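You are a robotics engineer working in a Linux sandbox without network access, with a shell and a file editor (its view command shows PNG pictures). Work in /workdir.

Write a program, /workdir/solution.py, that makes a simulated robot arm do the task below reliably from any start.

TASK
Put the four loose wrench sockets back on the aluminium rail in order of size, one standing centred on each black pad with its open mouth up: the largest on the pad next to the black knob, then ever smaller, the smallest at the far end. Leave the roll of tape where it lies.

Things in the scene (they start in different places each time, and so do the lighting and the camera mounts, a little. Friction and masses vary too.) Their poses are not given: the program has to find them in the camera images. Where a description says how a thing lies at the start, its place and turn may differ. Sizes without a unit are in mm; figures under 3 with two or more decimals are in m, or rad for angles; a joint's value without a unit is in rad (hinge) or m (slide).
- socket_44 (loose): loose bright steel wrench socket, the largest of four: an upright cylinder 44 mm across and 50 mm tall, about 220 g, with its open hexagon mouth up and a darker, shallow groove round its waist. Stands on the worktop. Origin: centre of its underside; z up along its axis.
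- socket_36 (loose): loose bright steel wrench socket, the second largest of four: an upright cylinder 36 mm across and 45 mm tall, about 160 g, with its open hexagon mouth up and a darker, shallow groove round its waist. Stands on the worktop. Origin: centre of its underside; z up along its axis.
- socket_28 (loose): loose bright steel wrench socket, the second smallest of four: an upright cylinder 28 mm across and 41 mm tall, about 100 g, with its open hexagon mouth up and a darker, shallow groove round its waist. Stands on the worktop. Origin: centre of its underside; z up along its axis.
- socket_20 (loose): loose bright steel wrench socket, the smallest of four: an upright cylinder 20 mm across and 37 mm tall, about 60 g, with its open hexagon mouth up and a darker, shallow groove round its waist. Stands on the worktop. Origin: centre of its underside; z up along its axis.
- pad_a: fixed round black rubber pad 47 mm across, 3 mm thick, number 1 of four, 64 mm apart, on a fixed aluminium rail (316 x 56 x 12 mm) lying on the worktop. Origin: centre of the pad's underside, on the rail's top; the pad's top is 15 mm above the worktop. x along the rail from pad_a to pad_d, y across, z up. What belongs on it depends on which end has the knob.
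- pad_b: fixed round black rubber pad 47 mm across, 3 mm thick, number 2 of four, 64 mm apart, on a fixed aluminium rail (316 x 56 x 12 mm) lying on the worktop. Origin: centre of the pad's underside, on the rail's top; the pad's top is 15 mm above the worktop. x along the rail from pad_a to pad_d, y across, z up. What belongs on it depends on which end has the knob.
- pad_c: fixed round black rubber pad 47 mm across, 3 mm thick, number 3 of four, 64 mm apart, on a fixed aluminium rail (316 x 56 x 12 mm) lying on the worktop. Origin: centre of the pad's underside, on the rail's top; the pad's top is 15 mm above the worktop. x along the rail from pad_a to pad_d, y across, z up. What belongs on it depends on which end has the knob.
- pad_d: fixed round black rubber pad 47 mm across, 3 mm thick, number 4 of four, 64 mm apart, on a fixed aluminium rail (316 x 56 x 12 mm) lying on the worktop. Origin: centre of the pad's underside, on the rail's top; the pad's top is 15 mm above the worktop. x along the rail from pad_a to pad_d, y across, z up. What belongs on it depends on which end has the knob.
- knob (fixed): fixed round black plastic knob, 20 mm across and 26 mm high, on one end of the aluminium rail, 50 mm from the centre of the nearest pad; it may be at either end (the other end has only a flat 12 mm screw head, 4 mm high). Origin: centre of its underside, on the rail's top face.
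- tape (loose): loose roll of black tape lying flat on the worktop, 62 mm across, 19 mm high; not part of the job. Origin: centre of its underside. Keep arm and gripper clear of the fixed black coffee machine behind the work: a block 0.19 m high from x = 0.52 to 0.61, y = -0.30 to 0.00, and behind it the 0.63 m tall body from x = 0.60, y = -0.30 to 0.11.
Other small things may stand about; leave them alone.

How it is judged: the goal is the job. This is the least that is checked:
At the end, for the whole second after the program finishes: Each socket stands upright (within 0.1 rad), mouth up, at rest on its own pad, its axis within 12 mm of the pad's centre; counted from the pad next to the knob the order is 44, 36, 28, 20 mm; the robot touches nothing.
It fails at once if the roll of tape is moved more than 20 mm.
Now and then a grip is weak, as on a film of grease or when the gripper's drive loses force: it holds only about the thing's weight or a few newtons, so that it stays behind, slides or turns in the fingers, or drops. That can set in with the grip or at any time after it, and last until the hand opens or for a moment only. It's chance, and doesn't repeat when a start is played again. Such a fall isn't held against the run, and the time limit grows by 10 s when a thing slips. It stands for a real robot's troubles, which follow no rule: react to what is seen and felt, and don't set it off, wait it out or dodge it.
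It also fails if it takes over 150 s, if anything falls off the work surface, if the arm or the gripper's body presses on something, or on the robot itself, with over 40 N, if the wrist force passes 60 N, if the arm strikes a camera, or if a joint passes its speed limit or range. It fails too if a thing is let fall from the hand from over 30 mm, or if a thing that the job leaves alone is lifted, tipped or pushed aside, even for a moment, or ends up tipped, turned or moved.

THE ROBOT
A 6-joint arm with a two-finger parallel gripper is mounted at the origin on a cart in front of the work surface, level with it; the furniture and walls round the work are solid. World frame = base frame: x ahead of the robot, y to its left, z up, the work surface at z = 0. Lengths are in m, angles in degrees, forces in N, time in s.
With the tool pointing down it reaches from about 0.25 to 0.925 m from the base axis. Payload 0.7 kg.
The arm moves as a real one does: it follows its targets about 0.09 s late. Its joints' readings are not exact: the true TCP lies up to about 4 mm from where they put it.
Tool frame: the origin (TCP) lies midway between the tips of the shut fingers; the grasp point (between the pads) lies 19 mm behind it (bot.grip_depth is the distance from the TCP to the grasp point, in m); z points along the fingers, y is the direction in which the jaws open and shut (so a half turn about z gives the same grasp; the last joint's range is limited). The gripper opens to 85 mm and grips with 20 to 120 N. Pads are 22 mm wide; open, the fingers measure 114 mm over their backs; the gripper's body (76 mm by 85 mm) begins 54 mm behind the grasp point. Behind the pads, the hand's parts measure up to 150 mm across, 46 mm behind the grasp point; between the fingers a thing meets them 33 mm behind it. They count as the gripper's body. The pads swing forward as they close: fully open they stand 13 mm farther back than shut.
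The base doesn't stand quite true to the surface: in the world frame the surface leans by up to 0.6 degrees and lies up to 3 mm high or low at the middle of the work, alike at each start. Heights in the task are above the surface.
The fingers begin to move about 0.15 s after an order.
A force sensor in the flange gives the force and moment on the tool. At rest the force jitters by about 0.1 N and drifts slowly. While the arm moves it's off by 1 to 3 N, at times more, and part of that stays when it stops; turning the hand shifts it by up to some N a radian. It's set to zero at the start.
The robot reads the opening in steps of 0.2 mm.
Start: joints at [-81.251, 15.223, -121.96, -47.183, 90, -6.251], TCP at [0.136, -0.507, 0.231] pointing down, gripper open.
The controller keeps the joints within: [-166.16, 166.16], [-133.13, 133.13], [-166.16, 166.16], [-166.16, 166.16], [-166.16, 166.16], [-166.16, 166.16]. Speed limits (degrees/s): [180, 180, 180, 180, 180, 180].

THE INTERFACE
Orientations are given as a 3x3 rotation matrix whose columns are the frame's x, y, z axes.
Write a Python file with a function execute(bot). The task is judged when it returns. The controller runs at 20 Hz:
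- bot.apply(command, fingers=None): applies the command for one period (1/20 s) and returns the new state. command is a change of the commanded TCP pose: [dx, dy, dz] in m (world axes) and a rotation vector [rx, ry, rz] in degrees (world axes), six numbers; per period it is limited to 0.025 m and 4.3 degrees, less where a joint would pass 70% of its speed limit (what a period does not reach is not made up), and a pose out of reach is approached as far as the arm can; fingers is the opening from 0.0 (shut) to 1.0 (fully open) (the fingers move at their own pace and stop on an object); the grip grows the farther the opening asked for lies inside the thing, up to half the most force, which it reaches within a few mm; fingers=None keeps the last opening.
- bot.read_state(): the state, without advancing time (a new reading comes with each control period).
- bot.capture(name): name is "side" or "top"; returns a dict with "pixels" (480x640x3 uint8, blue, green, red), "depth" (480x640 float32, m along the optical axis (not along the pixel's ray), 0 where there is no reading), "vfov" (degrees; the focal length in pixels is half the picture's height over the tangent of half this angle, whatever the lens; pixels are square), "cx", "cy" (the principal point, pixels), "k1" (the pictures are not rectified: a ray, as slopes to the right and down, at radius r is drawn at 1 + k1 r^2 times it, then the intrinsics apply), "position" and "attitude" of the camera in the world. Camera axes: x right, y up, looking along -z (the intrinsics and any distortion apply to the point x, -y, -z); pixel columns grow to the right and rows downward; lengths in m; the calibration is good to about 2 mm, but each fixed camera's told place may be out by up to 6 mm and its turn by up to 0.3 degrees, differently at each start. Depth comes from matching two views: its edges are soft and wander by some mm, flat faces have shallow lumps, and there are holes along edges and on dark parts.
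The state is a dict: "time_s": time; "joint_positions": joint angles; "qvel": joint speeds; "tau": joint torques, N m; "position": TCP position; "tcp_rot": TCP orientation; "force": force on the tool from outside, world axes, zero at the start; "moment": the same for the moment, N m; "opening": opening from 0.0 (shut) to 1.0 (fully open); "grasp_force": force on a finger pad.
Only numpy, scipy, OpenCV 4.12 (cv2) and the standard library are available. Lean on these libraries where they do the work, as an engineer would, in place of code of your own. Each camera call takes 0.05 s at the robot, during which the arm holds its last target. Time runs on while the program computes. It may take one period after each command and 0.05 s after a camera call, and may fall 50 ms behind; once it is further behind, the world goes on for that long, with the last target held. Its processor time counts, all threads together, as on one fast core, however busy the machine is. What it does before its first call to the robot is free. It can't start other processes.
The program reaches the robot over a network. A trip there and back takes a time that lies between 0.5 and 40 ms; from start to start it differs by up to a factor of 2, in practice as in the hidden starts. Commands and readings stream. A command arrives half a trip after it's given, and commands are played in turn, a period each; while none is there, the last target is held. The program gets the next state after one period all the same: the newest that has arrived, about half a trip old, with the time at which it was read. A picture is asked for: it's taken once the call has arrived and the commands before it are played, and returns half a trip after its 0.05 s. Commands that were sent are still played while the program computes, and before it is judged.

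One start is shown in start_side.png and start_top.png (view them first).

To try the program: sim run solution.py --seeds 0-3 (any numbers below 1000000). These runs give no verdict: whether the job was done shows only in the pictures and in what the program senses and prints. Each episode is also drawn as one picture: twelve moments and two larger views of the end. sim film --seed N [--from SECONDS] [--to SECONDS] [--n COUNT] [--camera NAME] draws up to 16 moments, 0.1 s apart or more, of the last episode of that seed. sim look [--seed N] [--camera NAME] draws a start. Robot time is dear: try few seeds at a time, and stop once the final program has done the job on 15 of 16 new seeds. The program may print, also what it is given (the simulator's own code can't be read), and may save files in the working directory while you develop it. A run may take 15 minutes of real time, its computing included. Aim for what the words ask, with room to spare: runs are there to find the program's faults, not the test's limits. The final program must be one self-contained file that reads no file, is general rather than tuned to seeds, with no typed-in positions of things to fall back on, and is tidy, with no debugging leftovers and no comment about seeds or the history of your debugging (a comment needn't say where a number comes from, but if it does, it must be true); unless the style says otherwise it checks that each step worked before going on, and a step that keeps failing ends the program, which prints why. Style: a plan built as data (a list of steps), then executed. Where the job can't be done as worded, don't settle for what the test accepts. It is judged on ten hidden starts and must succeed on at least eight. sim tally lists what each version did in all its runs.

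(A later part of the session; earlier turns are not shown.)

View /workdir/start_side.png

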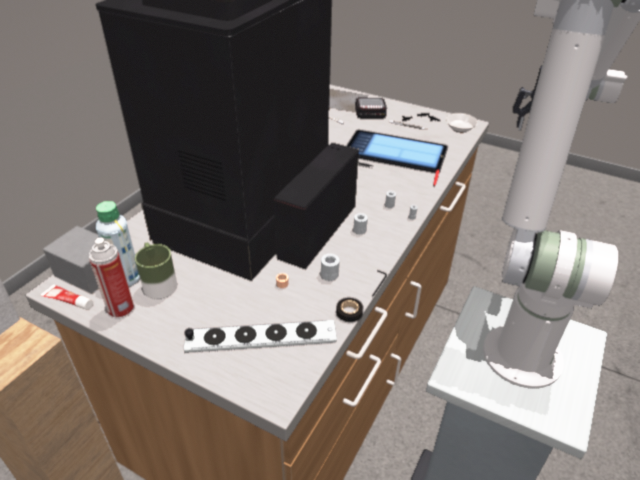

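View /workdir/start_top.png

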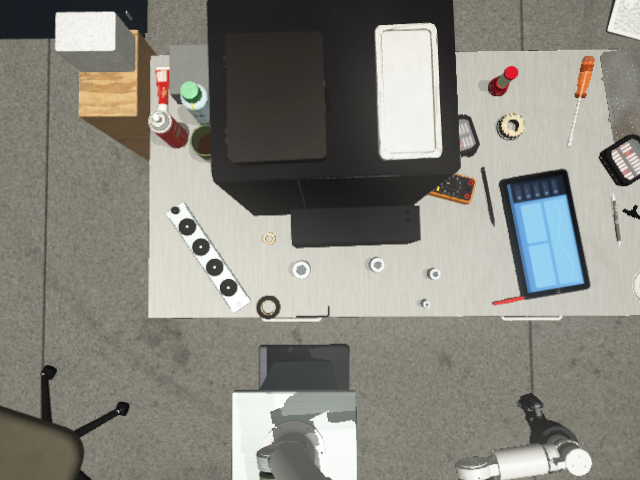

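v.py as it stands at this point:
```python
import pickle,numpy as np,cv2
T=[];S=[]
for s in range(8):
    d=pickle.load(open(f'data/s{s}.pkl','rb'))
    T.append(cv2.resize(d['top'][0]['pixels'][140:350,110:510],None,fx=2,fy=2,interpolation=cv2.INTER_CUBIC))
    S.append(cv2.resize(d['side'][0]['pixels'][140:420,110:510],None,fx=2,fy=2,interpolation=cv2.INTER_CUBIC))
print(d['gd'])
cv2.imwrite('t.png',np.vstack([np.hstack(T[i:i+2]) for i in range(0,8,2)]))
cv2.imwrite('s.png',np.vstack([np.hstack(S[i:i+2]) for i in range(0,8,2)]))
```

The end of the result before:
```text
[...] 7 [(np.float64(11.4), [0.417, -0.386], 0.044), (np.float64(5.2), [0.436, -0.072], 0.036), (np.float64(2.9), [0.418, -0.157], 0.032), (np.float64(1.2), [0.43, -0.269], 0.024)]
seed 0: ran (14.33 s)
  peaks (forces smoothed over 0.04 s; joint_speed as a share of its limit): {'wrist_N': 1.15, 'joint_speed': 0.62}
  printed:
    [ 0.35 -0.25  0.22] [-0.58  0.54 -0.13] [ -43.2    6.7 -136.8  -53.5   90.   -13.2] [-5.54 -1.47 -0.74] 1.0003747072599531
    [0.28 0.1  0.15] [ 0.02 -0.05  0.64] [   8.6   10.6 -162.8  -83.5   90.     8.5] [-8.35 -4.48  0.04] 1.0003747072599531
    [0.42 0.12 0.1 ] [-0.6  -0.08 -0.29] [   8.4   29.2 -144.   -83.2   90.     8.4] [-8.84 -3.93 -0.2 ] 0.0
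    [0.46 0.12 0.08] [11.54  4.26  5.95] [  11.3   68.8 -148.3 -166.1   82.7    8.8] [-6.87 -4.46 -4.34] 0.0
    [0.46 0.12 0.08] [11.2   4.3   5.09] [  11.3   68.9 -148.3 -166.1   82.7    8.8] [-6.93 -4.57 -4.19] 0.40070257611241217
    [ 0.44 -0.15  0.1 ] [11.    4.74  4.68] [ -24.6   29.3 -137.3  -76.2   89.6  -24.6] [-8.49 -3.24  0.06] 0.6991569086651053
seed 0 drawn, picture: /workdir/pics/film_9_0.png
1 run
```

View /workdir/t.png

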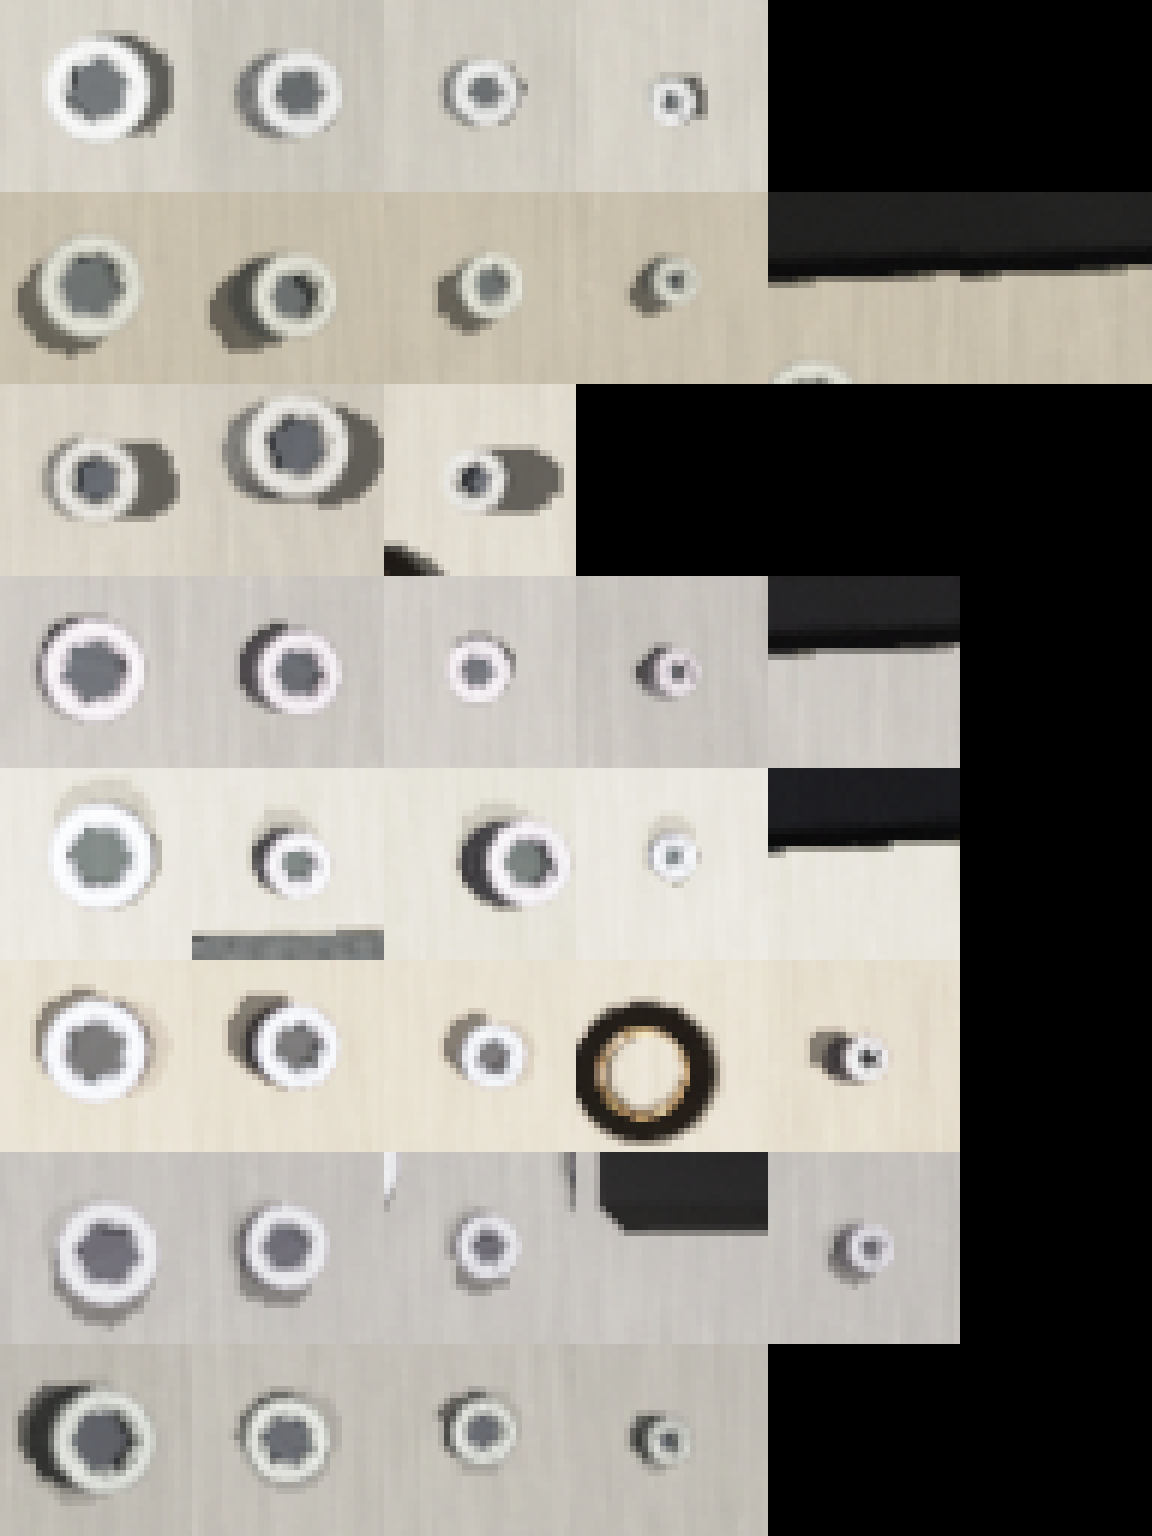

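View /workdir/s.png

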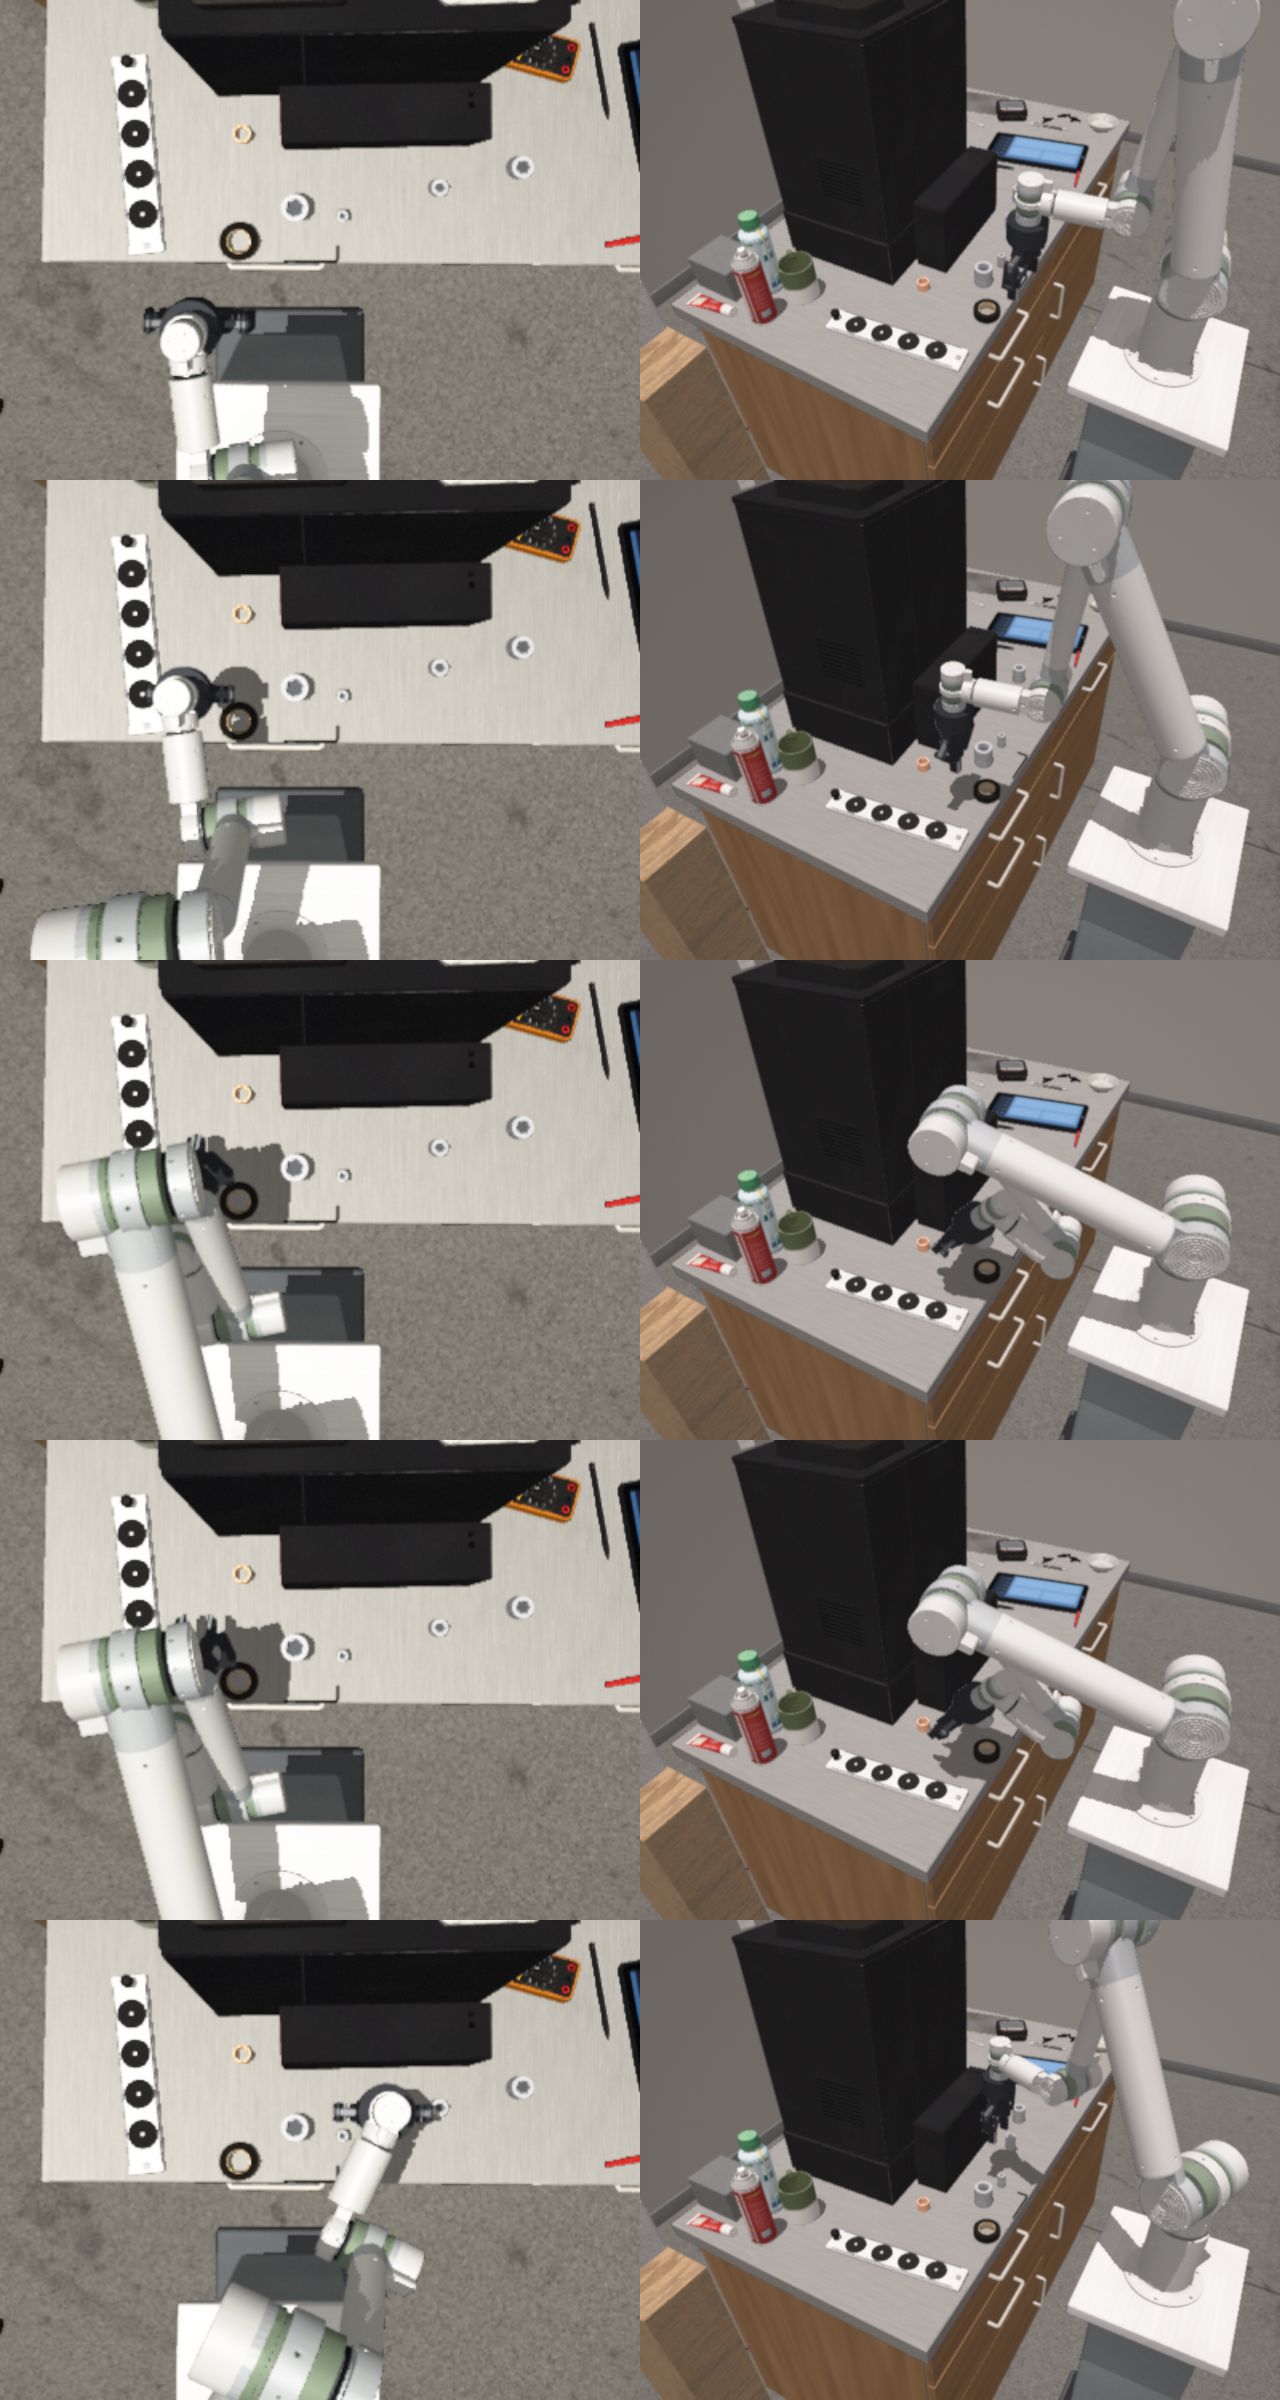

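```bash
cd /workdir; cat > probe2.py <<'E'
import pickle,numpy as np,time
from scipy.spatial.transform import Rotation as Ro
def execute(bot):
    s=bot.read_state();C=[s['position'].copy(),Ro.from_matrix(s['tcp_rot'])];log=[]
    def go(p,R,f=None,v=.3):
        p=np.array(p);dp=p-C[0];dr=(R*C[1].inv()).as_rotvec(degrees=True)
        n=int(max(np.linalg.norm(dp)/v,np.linalg.norm(dr)/45,.3)*20*1.5)
        t=np.linspace(0,1,n+1);e=np.diff(3*t*t-2*t**3)
        for k in e: log.append(bot.apply(np.r_[dp*k,dr*k],f))
        for k in range(10): log.append(bot.apply(np.zeros(6),f))
        C[:]=p,R;s=log[-1];print(p,((s['position']-p)*1e3).round(2),s['joint_positions'].round(1),s['force'].round(2),s['opening'])
    def D(yaw,tx=0,ty=0): return Ro.from_euler('y',ty,degrees=True)*Ro.from_euler('x',tx,degrees=True)*Ro.from_euler('z',yaw,degrees=True)*Ro.from_euler('x',180,degrees=True)
    out=[]
    def snap(): out.append(dict(state=bot.read_state(),top=[bot.capture('top') for _ in range(3)],side=[bot.capture('side') for _ in range(1)]))
    snap();cam=out[0]['top'][0]['position']
    go([.35,-.25,.16],D(-30));go([.43,cam[1],.075],D(0));snap()
    go([.42,cam[1],.11],D(0,tx=50),0);snap()
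    go([.42,cam[1],.11],D(0,tx=-50),0);snap()
    pickle.dump((out,log),open(f'/workdir/data/probe2_{cam[1]:.3f}.pkl','wb'))
E
sim run probe2.py --seeds 1-2
python3 - <<'E'
import pickle,numpy as np,cv2,glob
rows=[]
for f in sorted(glob.glob('/workdir/data/probe2_*')):
  o,l=pickle.load(open(f,'rb'));r=[]
  for x in o[1:]:
    c=x['top'][0];p=(x['state']['position']-c['position'])@c['attitude'];F=240/np.tan(np.radians(c['vfov'])/2)
    u,v=int(c['cx']+F*p[0]/-p[2]),int(c['cy']+F*p[1]/p[2])
    r.append(cv2.resize(np.mean([c['pixels'] for c in x['top']],0).astype('u1')[v-45:v+45,u-50:u+50],None,fx=6,fy=6,interpolation=0))
  rows.append(np.hstack(r))
cv2.imwrite('/workdir/s.png',np.vstack(rows))
E
```

View /workdir/s.png

```text
seed 1: ran (12.13 s)
  peaks (forces smoothed over 0.04 s; joint_speed as a share of its limit): {'wrist_N': 0.92, 'joint_speed': 0.3}
  printed:
    [ 0.35 -0.25  0.16] [ 0.1  -0.14  0.62] [ -43.2   16.7 -141.7  -68.5   90.   -13.2] [ 1.56  3.79 -0.35] 1.0003747072599531
    [ 0.43      -0.0616752  0.075    ] [-0.39  0.04  0.01] [ -15.7   34.5 -145.1  -89.6   90.   -15.8] [ 1.37  6.78 -0.26] 1.0003747072599531
    [ 0.42      -0.0616752  0.11     ] [ 0.1 -0.2  0.7] [ -35.3   27.2 -131.4  -34.2  128.7  -47.7] [ 1.77  2.9  -0.28] 0.0
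    [ 0.42      -0.0616752  0.11     ] [ 0.06 -0.35  0.65] [   6.2   38.9 -145.6  -87.2   40.4    9.6] [ 2.59  7.92 -2.25] 0.0
seed 2: ran (12.25 s)
  peaks (forces smoothed over 0.04 s; joint_speed as a share of its limit): {'wrist_N': 0.97, 'joint_speed': 0.3}
  printed:
    [ 0.35 -0.25  0.16] [ 0.1  -0.14  0.63] [ -43.2   16.7 -141.7  -68.5   90.   -13.2] [-0.42  0.84  0.1 ] 1.0003747072599531
    [ 0.43       -0.06928965  0.075     ] [-0.43  0.04 -0.04] [ -16.7   34.5 -145.   -89.4   90.   -16.7] [-0.25  1.32  0.35] 1.0003747072599531
    [ 0.42       -0.06928965  0.11      ] [ 0.09 -0.19  0.69] [ -36.    27.3 -130.6  -33.   128.3  -48.5] [-0.53  0.36  0.6 ] 0.0
    [ 0.42       -0.06928965  0.11      ] [ 0.06 -0.35  0.66] [   5.2   39.7 -146.   -89.6   40.3    8. ] [-0.24  1.28 -1.41] 0.0
seed 1 drawn, picture: /workdir/pics/film_11_1.png
seed 2 drawn, picture: /workdir/pics/film_11_2.png
2 run
```

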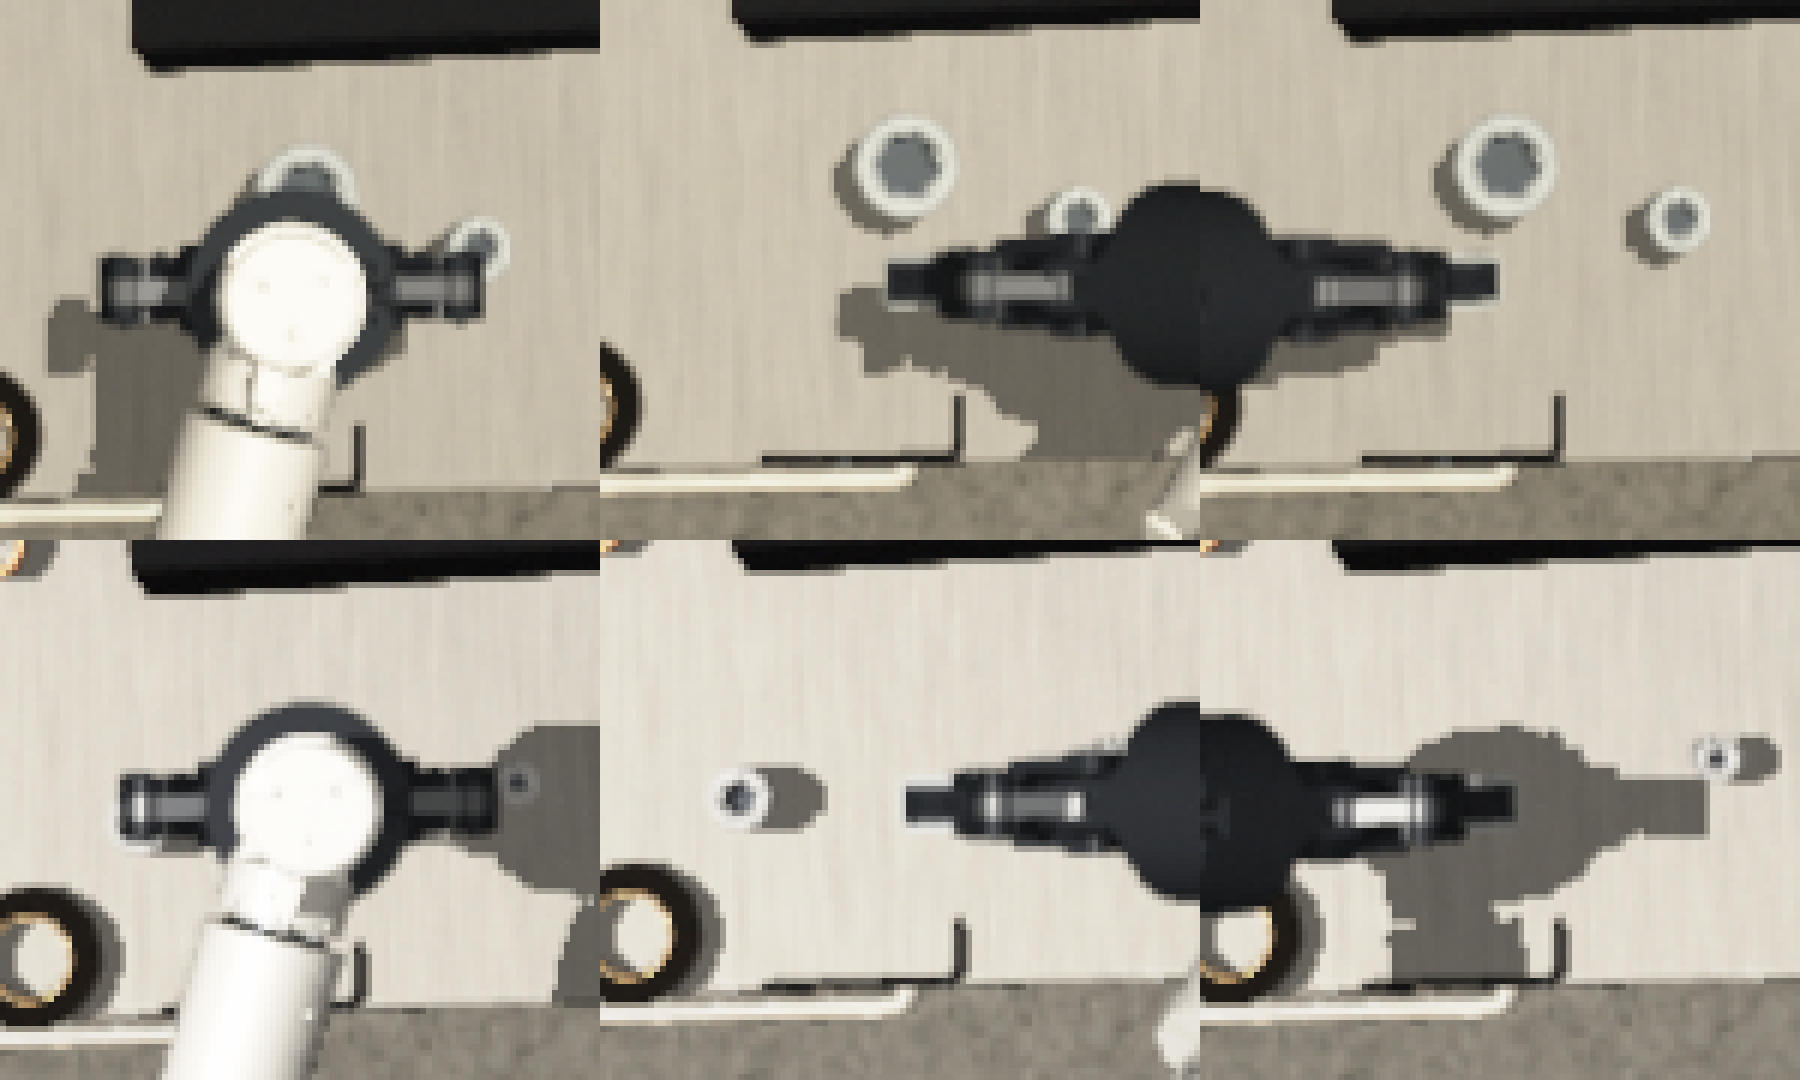

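```bash
cd /workdir; cat > probe3.py <<'E'
import pickle,numpy as np,time
from scipy.spatial.transform import Rotation as Ro
def execute(bot):
    s=bot.read_state();C=[s['position'].copy(),Ro.from_matrix(s['tcp_rot'])];log=[]
    def go(p,R,f=None,v=.3):
        p=np.array(p);dp=p-C[0];dr=(R*C[1].inv()).as_rotvec(degrees=True)
        n=int(max(np.linalg.norm(dp)/v,np.linalg.norm(dr)/45,.3)*20*1.5)
        t=np.linspace(0,1,n+1);e=np.diff(3*t*t-2*t**3)
        for k in e: log.append(bot.apply(np.r_[dp*k,dr*k],f))
        for k in range(8): log.append(bot.apply(np.zeros(6),f))
        C[:]=p,R
    def D(yaw): return Ro.from_euler('z',yaw,degrees=True)*Ro.from_euler('x',180,degrees=True)
    go([.35,-.25,.16],D(-30),0)
    for x,y in((.41,-.35),(.41,-.17),(.45,.15),(.56,.36)):
        go([x,y,.1],D(0));go([x,y,.012],D(0));f0=log[-1]['force'];r=[]
        for i in range(50):
            s=bot.apply([0,0,-.0004,0,0,0]);C[0][2]-=.0004;r.append((s['position'][2]*1e3,s['force'][2]-f0[2]))
            if r[-1][1]>4:break
        for i in range(6):
            s=bot.apply(np.zeros(6));r.append((s['position'][2]*1e3,s['force'][2]-f0[2]))
        print(x,y,'cmd',C[0][2],' '.join(f'{a:.1f}:{b:.1f}' for a,b in r))
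        go([x,y,.1],D(0))
    r=[]
    for f in(.7,.3):
        print([round(bot.apply(np.zeros(6),f)['opening']*85,1) for i in range(16)])
E
sim run probe3.py --seeds 0
cat > vision.py <<'E'
"""Put four wrench sockets on the pads of their rail, the largest next to the knob.

The top camera is first aligned with the arm by looking at the hand. The job is then a list of
steps, built from what the camera sees and rebuilt whenever a step reports that it failed.
Lengths are in m, angles in degrees, forces in N. Heights are above the worktop.
"""
from dataclasses import dataclass
from itertools import combinations

import cv2
import numpy as np
from scipy import ndimage
from scipy.sparse import coo_matrix
from scipy.sparse.csgraph import dijkstra
from scipy.spatial.transform import Rotation

cv2.setNumThreads(1)


@dataclass(frozen=True)
class Socket:
    diameter: float
    height: float
    mouth: float  # apparent width of the hexagon

    def __str__(self):
        return f"the {self.diameter * 1000:.0f} mm socket"


# The things. SOCKETS is in the order in which they belong, counted from the knob.
SOCKETS = (Socket(0.044, 0.050, 0.027), Socket(0.036, 0.045, 0.021),
           Socket(0.028, 0.041, 0.015), Socket(0.020, 0.037, 0.009))
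PAD_RADIUS, PAD_PITCH, PAD_TOP = 0.0235, 0.064, 0.015
RAIL_HALF = np.array([0.158, 0.028])
KNOB_RADIUS, KNOB_OFFSET, KNOB_TOP = 0.010, 0.050, 0.038
MACHINE = np.array([[[0.52, -0.30], [0.61, 0.00]],  # keep-out boxes: low corner, high corner
                    [[0.60, -0.30], [1.20, 0.11]]])
AREA = np.array([[0.30, -0.56], [0.72, 0.46]])  # where the camera searches

# The hand.
STROKE, FINGER_THICKNESS, FINGER_HALF_WIDTH = 0.085, 0.0145, 0.014
KNUCKLE_HALF, KNUCKLE_RISE = np.array([0.0135, 0.075]), 0.065
BODY_RADIUS = 0.0425

PIXEL, CELL = 0.001, 0.004  # grid steps for template matching and for maps


class StepFailed(Exception):
    """A step did not work; the job may go on after a fresh look."""


# ---------------------------------------------------------------- geometry

def grid(low, high, step):
    """Points from corner to corner, indexed [along x, along y, coordinate]."""
    axes = [np.arange(a, b + step / 2, step) for a, b in zip(low, high)]
    return np.stack(np.meshgrid(*axes, indexing="ij"), axis=-1)


def norm(vectors):
    return np.linalg.norm(vectors, axis=-1)


def in_frame(points, origin, yaw):
    """Coordinates of plane points in a frame at origin, turned by yaw."""
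    c, s = np.cos(np.radians(yaw)), np.sin(np.radians(yaw))
    return (points - origin) @ np.array([[c, -s], [s, c]])


def box_distance(points, half):
    """Signed distance from a rectangle centred on the origin."""
    out = np.abs(points) - half
    return norm(np.maximum(out, 0)) + np.minimum(out.max(axis=-1), 0)


def machine_distance(points):
    return np.min([box_distance(points - (low + high) / 2, (high - low) / 2)
                   for low, high in MACHINE], axis=0)


# ---------------------------------------------------------------- seeing

class View:
    """Averaged pictures of the top camera, resampled on planes parallel to the worktop."""

    def __init__(self, shots, shift, plane=None):
        self.shot = shots[0]
        self.origin = self.shot["position"] + np.append(shift, 0)
        self.focal = 240 / np.tan(np.radians(self.shot["vfov"]) / 2)
        self.colour = np.mean([s["pixels"] for s in shots], axis=0, dtype=np.float32)
        self.grey = self.colour.min(axis=2)  # coloured things come out dark, steel does not
        self.cloud = self._cloud(np.array([s["depth"] for s in shots]))
        self.plane = self._fit_worktop() if plane is None else plane
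        self.height = (self.cloud[..., 2] - self._level(self.cloud[..., :2])).astype(np.float32)

    def _cloud(self, depths):
        count = (depths > 0).sum(axis=0)
        nearest = ndimage.distance_transform_edt(count == 0, return_distances=False,
                                                 return_indices=True)
        depth = (depths.sum(axis=0) / np.maximum(count, 1))[tuple(nearest)]
        row, col = np.indices(depth.shape)
        x, y = (col - self.shot["cx"]) / self.focal, (row - self.shot["cy"]) / self.focal
        scale = depth / (1 + self.shot["k1"] * (x * x + y * y))
        return self.origin + np.dstack([x * scale, -y * scale, -depth]) @ self.shot["attitude"].T

    def _fit_worktop(self):
        xy, z = self.cloud[..., :2], self.cloud[..., 2]
        near = np.all((xy > AREA[0]) & (xy < AREA[1]), axis=-1) & (np.abs(z) < 0.025)
        terms, z = np.c_[xy[near], np.ones(near.sum())], z[near]
        error = z - np.median(z)
        for band in (0.008, 0.006, 0.005):
            flat = np.abs(error) < band
            plane = np.linalg.lstsq(terms[flat], z[flat], rcond=None)[0]
            error = z - terms @ plane
        return plane

    def _level(self, xy):
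        return xy @ self.plane[:2] + self.plane[2]

    def sample(self, image, xy, height):
        """What the image shows at a grid of points lying at the given height."""
        points = np.dstack([xy, self._level(xy) + height])
        x, y, z = np.moveaxis((points - self.origin) @ self.shot["attitude"], -1, 0)
        x, y = -x / z, y / z
        scale = self.focal * (1 + self.shot["k1"] * (x * x + y * y))
        return cv2.remap(image, (self.shot["cx"] + scale * x).astype(np.float32),
                         (self.shot["cy"] + scale * y).astype(np.float32), cv2.INTER_LINEAR)

    def raised(self, xy, height, rise):
        """Where a point seen at xy and height really is, if it lies higher by rise."""
        return xy + (self.origin[:2] - xy) * rise / (self.origin[2] - height)


def disc_match(image, dark_radius, bright_radius):
    """Correlation, at every pixel, with a dark disc inside a bright ring."""
    reach = np.full(2, round(bright_radius / PIXEL) * PIXEL)
    radius = norm(grid(-reach, reach, PIXEL))
    template = np.clip((radius - dark_radius) / 0.004, -0.5, 0.5).astype(np.float32)
    mask = (radius <= bright_radius).astype(np.float32)
    mask /= mask.sum()
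    template -= (template * mask).sum()
    template /= np.sqrt((template ** 2 * mask).sum())
    mean = cv2.filter2D(image, -1, mask)
    variance = np.maximum(cv2.filter2D(image * image, -1, mask) - mean * mean, 0)
    noise = 0.05 * mean + 1  # keeps faint texture from matching
    return cv2.filter2D(image, -1, template * mask) / np.sqrt(variance + noise ** 2)


def peak(score, points):
    """The best score and, to a fraction of a pixel, its place."""
    best = np.unravel_index(score.argmax(), score.shape)
    weight = np.maximum(score - 0.95 * score[best], 0) * (norm(points - points[best]) < 0.004)
    if weight.sum() <= 0:
        return 0.0, points[best]
    return score[best], np.average(points.reshape(-1, 2), axis=0, weights=weight.ravel())


def find_hand(view, tcp, yaw):
    """Where the camera sees the axis of the open hand, by the ends of its dark knuckles."""
    points = grid(tcp[:2] - 0.11, tcp[:2] + 0.11, PIXEL)
    image = np.sqrt(view.sample(view.grey, points, tcp[2] + KNUCKLE_RISE))
    local = in_frame(grid([-0.085] * 2, [0.085] * 2, PIXEL), 0, yaw)
    edge = box_distance(local, KNUCKLE_HALF) / 0.002
    kernel = edge * np.exp(-edge ** 2 / 2) * (np.abs(local[..., 1]) > BODY_RADIUS + 0.008)
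    kernel[kernel > 0] /= kernel[kernel > 0].sum()
    kernel[kernel < 0] /= -kernel[kernel < 0].sum()
    contrast = cv2.filter2D(image, -1, kernel.astype(np.float32))
    return peak(contrast * (norm(points - tcp[:2]) < 0.022), points)


@dataclass
class Rail:
    pads: np.ndarray  # centres, counted from the knob
    knob: np.ndarray
    yaw: float  # of the rail's long axis, within a quarter turn of x

    def distance(self, points):
        return box_distance(in_frame(points, self.pads.mean(axis=0), self.yaw), RAIL_HALF)


def find_rail(view):
    """Four black discs in a row at the pads' pitch, and the end that has the knob."""
    points = grid(*AREA, PIXEL)
    score = disc_match(view.sample(view.grey, points, PAD_TOP), PAD_RADIUS, RAIL_HALF[1])
    height = cv2.blur(view.sample(view.height, points, PAD_TOP), (15, 15))
    score[np.abs(height - PAD_TOP) > 0.015] = 0
    spots = points[(score == ndimage.maximum_filter(score, 31)) & (score > 0.5)]
    steps = np.arange(4) - 1.5
    rows = []
    for first, last in combinations(spots, 2):
        along = (last - first) / norm(last - first)
        row = (first + last) / 2 + PAD_PITCH * np.outer(steps, along)
        rows.append((norm(row[:, None] - spots).min(axis=1).max(), row))
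    misfit, row = min(rows, key=lambda r: r[0], default=(np.inf, None))
    if misfit > 0.005:
        raise StepFailed("the rail's four pads are not in sight")
    seen = np.array([peak(score * (norm(points - p) < 0.008), points)[1] for p in row])
    step, centre = np.polyfit(steps, seen, 1)
    pads = centre + np.outer(steps, step)
    along = step / norm(step)
    ends = pads[0] - KNOB_OFFSET * along, pads[-1] + KNOB_OFFSET * along

    def darkness(end):
        """1 for the black knob, 0 for bare rail, undecided where something tall hides it."""
        patch = grid(end - 0.005, end + 0.005, PIXEL)
        if view.sample(view.height, patch, KNOB_TOP).mean() > 2 * KNOB_TOP:
            return 0.5
        return np.mean(view.sample(view.grey, patch, KNOB_TOP) < 0.45 * np.median(view.grey[flat]))

    flat = np.abs(view.height) < 0.005
    lead = darkness(ends[0]) - darkness(ends[1])
    if abs(lead) < 0.3:
        raise StepFailed("cannot tell which end of the rail has the knob")
    yaw = (np.degrees(np.arctan2(along[1], along[0])) + 90) % 180 - 90
    return Rail(pads, ends[0], yaw) if lead > 0 else Rail(pads[::-1], ends[1], yaw)


def find_sockets(view, rail):
    """The sockets that stand mouth up, as {socket: (place, height of its underside)}."""
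    points = grid(*AREA, PIXEL)
    level = SOCKETS[-1].height
    image = view.sample(view.grey, points, level)
    height = view.sample(view.height, points, level)
    base = PAD_TOP * (rail.distance(points) < 0.005)
    free = (norm(points - rail.knob) > 2 * KNOB_RADIUS) & (machine_distance(points) > 0)
    tall = cv2.blur(height, (7, 7)) - base
    matches = []
    for socket in SOCKETS:
        score = disc_match(image, socket.mouth / 2, socket.diameter / 2 - 0.0015)
        score *= free & (tall > 0.3 * socket.height) & (tall < socket.height + 0.010)
        matches.append((*peak(score, points), socket))
    found = {}
    for score, xy, socket in sorted(matches, key=lambda m: -m[0]):
        foot = PAD_TOP * (rail.distance(xy) < 0.005)
        xy = view.raised(xy, level, foot + socket.height - level)
        DBG.append(round(float(score),2))
        if score > 0.7 and all(norm(xy - other) > socket.diameter / 2 for other, _ in found.values()):
            found[socket] = xy, foot
    return found
DBG=[]
E
cat > t1.py <<'E'
import pickle,glob,time
from vision import *
np.set_printoptions(precision=4,suppress=True)
for s in range(8):
    d=pickle.load(open(f'data/s{s}.pkl','rb'));t=time.process_time()
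    v=View(d['top'],np.zeros(2));t1=time.process_time();r=find_rail(v);t2=time.process_time();DBG.clear();f=find_sockets(v,r)
    print(s,v.plane,r.pads[0],r.pads[3],round(r.yaw,1),norm(r.pads[0]-r.pads[3]).round(4),DBG,np.diff([t,t1,t2,time.process_time()]))
    print('   ',[(int(k.diameter*1e3),f[k][0]) for k in SOCKETS if k in f])
for f in sorted(glob.glob('data/probe2_*')):
    o,_=pickle.load(open(f,'rb'));v=View(o[0]['top'],np.zeros(2));v=View(o[1]['top'],np.zeros(2),v.plane);p=o[1]['state']['position']
    sc,xy=find_hand(v,p,0);print(sc,xy-p[:2])
E
python3 t1.py
```

```text
seed 0: ran (24.61 s)
  peaks (forces smoothed over 0.04 s; joint_speed as a share of its limit): {'wrist_N': 33.5, 'joint_speed': 0.39}
  printed:
    0.41 -0.35 cmd 0.00040000000000000446 11.8:0.0 11.8:0.0 12.0:0.1 12.1:0.6 12.3:0.3 12.5:0.5 12.6:0.7 12.5:0.9 11.9:0.3 11.1:0.9 10.3:0.5 9.5:0.8 8.8:0.8 8.1:0.9 7.6:0.6 7.0:0.0 6.5:1.4 6.0:1.3 5.6:1.2 5.1:0.9 4.7:0.9 4.3:1.5 3.8:1.3 3.4:0.8 3.0:1.0 2.6:0.7 2.2:1.1 1.7:1.5 1.4:8.0 1.3:15.8 1.3:16.4 1.3:16.2 1.3:16.2 1.3:16.5 1.3:16.5
    0.41 -0.17 cmd 0.0008000000000000045 13.3:0.0 13.4:0.1 13.5:0.4 13.2:0.2 12.7:-0.0 12.0:-0.0 11.3:-0.2 10.7:0.4 10.1:-0.5 9.6:-0.8 9.1:0.2 8.6:0.1 8.2:-0.0 7.7:-0.0 7.3:-0.0 6.9:0.7 6.5:0.4 6.1:0.4 5.7:0.3 5.3:0.2 4.9:0.6 4.5:0.2 4.1:0.5 3.7:0.4 3.3:0.1 2.9:0.1 2.5:-0.4 2.3:14.3 2.3:23.1 2.3:27.0 2.3:27.0 2.3:26.7 2.3:27.0 2.3:26.9
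    0.45 0.15 cmd 0.0020000000000000044 11.6:0.4 11.8:0.4 12.0:-0.2 12.2:-0.4 12.4:-0.3 12.6:-0.4 12.8:0.2 12.6:0.1 12.0:0.4 11.2:0.1 10.4:0.6 9.6:0.5 8.8:1.2 8.2:0.6 7.6:1.2 7.1:0.7 6.6:0.6 6.1:0.2 5.6:0.5 5.2:0.5 4.8:0.7 4.3:0.5 3.9:0.7 3.5:0.3 3.1:6.6 3.1:19.3 3.1:21.0 3.1:20.9 3.1:21.2 3.1:21.2 3.1:21.3
    0.56 0.36 cmd 0.0016000000000000044 10.8:-0.6 10.8:-0.7 10.8:-0.5 10.9:-0.7 11.1:-0.3 11.2:0.0 11.3:-0.3 11.5:0.2 11.6:0.1 11.7:0.2 11.8:0.1 11.6:-0.3 10.9:-0.0 9.9:-0.0 9.0:0.5 8.0:0.3 7.2:-0.2 6.5:-0.0 5.9:0.3 5.3:-0.2 4.8:-0.2 4.3:0.0 3.9:0.4 3.4:0.0 3.0:-0.5 2.8:9.4 2.8:10.8 2.8:12.4 2.8:12.7 2.8:12.1 2.8:12.1 2.8:12.3
    [0.0, 0.0, 0.0, 3.5, 10.8, 18.3, 25.6, 33.1, 40.6, 47.9, 55.4, 59.4, 59.4, 59.4, 59.4, 59.4]
    [59.4, 59.4, 59.4, 55.9, 48.9, 41.3, 33.8, 26.8, 25.6, 25.6, 25.6, 25.6, 25.6, 25.6, 25.6, 25.6]
seed 0 drawn, picture: /workdir/pics/film_12_0.png
1 run
0 [0.0015 0.003  0.0076] [0.6115 0.2365] [0.4213 0.2166] 6.0 0.1912 [0.94, 0.93, 0.9, 0.86] [0.1066 0.324  0.4565]
    [(44, array([ 0.4326, -0.0222])), (36, array([ 0.4963, -0.375 ])), (28, array([ 0.4644, -0.247 ])), (20, array([ 0.42 , -0.096]))]
1 [-0.0002  0.0067 -0.0025] [0.4622 0.1558] [0.6236 0.2599] 32.8 0.1921 [0.95, 0.93, 0.92, 0.86] [0.0891 0.2412 0.4748]
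    [(44, array([ 0.4633, -0.064 ])), (36, array([ 0.4719, -0.4077])), (28, array([ 0.4395, -0.1352])), (20, array([ 0.4091, -0.2263]))]
2 [-0.001   0.0044  0.0019] [0.4653 0.197 ] [0.6555 0.2248] 8.3 0.1923 [0.95, 0.94, 0.91, 0.87] [0.0753 0.2843 0.4397]
    [(44, array([ 0.5231, -0.4004])), (36, array([ 0.4375, -0.2455])), (28, array([0.4294, 0.0023]))]
3 [-0.0035  0.0003  0.0002] [0.4   0.153] [0.5778 0.2263] 22.4 0.1923 [0.95, 0.94, 0.9, 0.87] [0.1003 0.3518 0.6566]
    [(44, array([ 0.4352, -0.1697])), (36, array([ 0.4069, -0.3484])), (28, array([ 0.4589, -0.0535]))]
4 [-0.003   0.0025 -0.002 ] [0.6032 0.2418] [0.4132 0.216 ] 7.7 0.1918 [0.95, 0.94, 0.91, 0.83] [0.1041 0.36   0.6297]
    [(44, array([ 0.4162, -0.0439])), (36, array([ 0.452 , -0.4582])), (28, array([ 0.365 , -0.2805]))]
5 [ 0.0004  0.0034 -0.0055] [0.4615 0.2272] [0.648  0.2726] 13.7 0.192 [0.94, 0.94, 0.93, 0.9] [0.0975 0.3412 0.4986]
    [(44, array([0.4201, 0.0132])), (36, array([ 0.3988, -0.2643])), (28, array([ 0.42  , -0.1194])), (20, array([ 0.4361, -0.434 ]))]
6 [ 0.0052  0.0004 -0.0026] [0.4534 0.2107] [0.6377 0.2653] 16.5 0.1922 [0.95, 0.94, 0.92, 0.91] [0.0827 0.2884 0.4611]
    [(44, array([ 0.4391, -0.107 ])), (36, array([ 0.4418, -0.2204])), (28, array([ 0.4054, -0.1673])), (20, array([ 0.4317, -0.359 ]))]
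7 [ 0.0047  0.0047 -0.0067] [0.6318 0.2114] [0.4437 0.1703] 12.3 0.1925 [0.95, 0.94, 0.94, 0.89] [0.0977 0.2651 0.4986]
    [(44, array([ 0.4169, -0.3851])), (36, array([ 0.4369, -0.0711])), (28, array([ 0.4219, -0.1576])), (20, array([ 0.431 , -0.2659]))]
3.7272303 [-0.0026  0.0047]
4.4167213 [ 0.0057 -0.0013]
```

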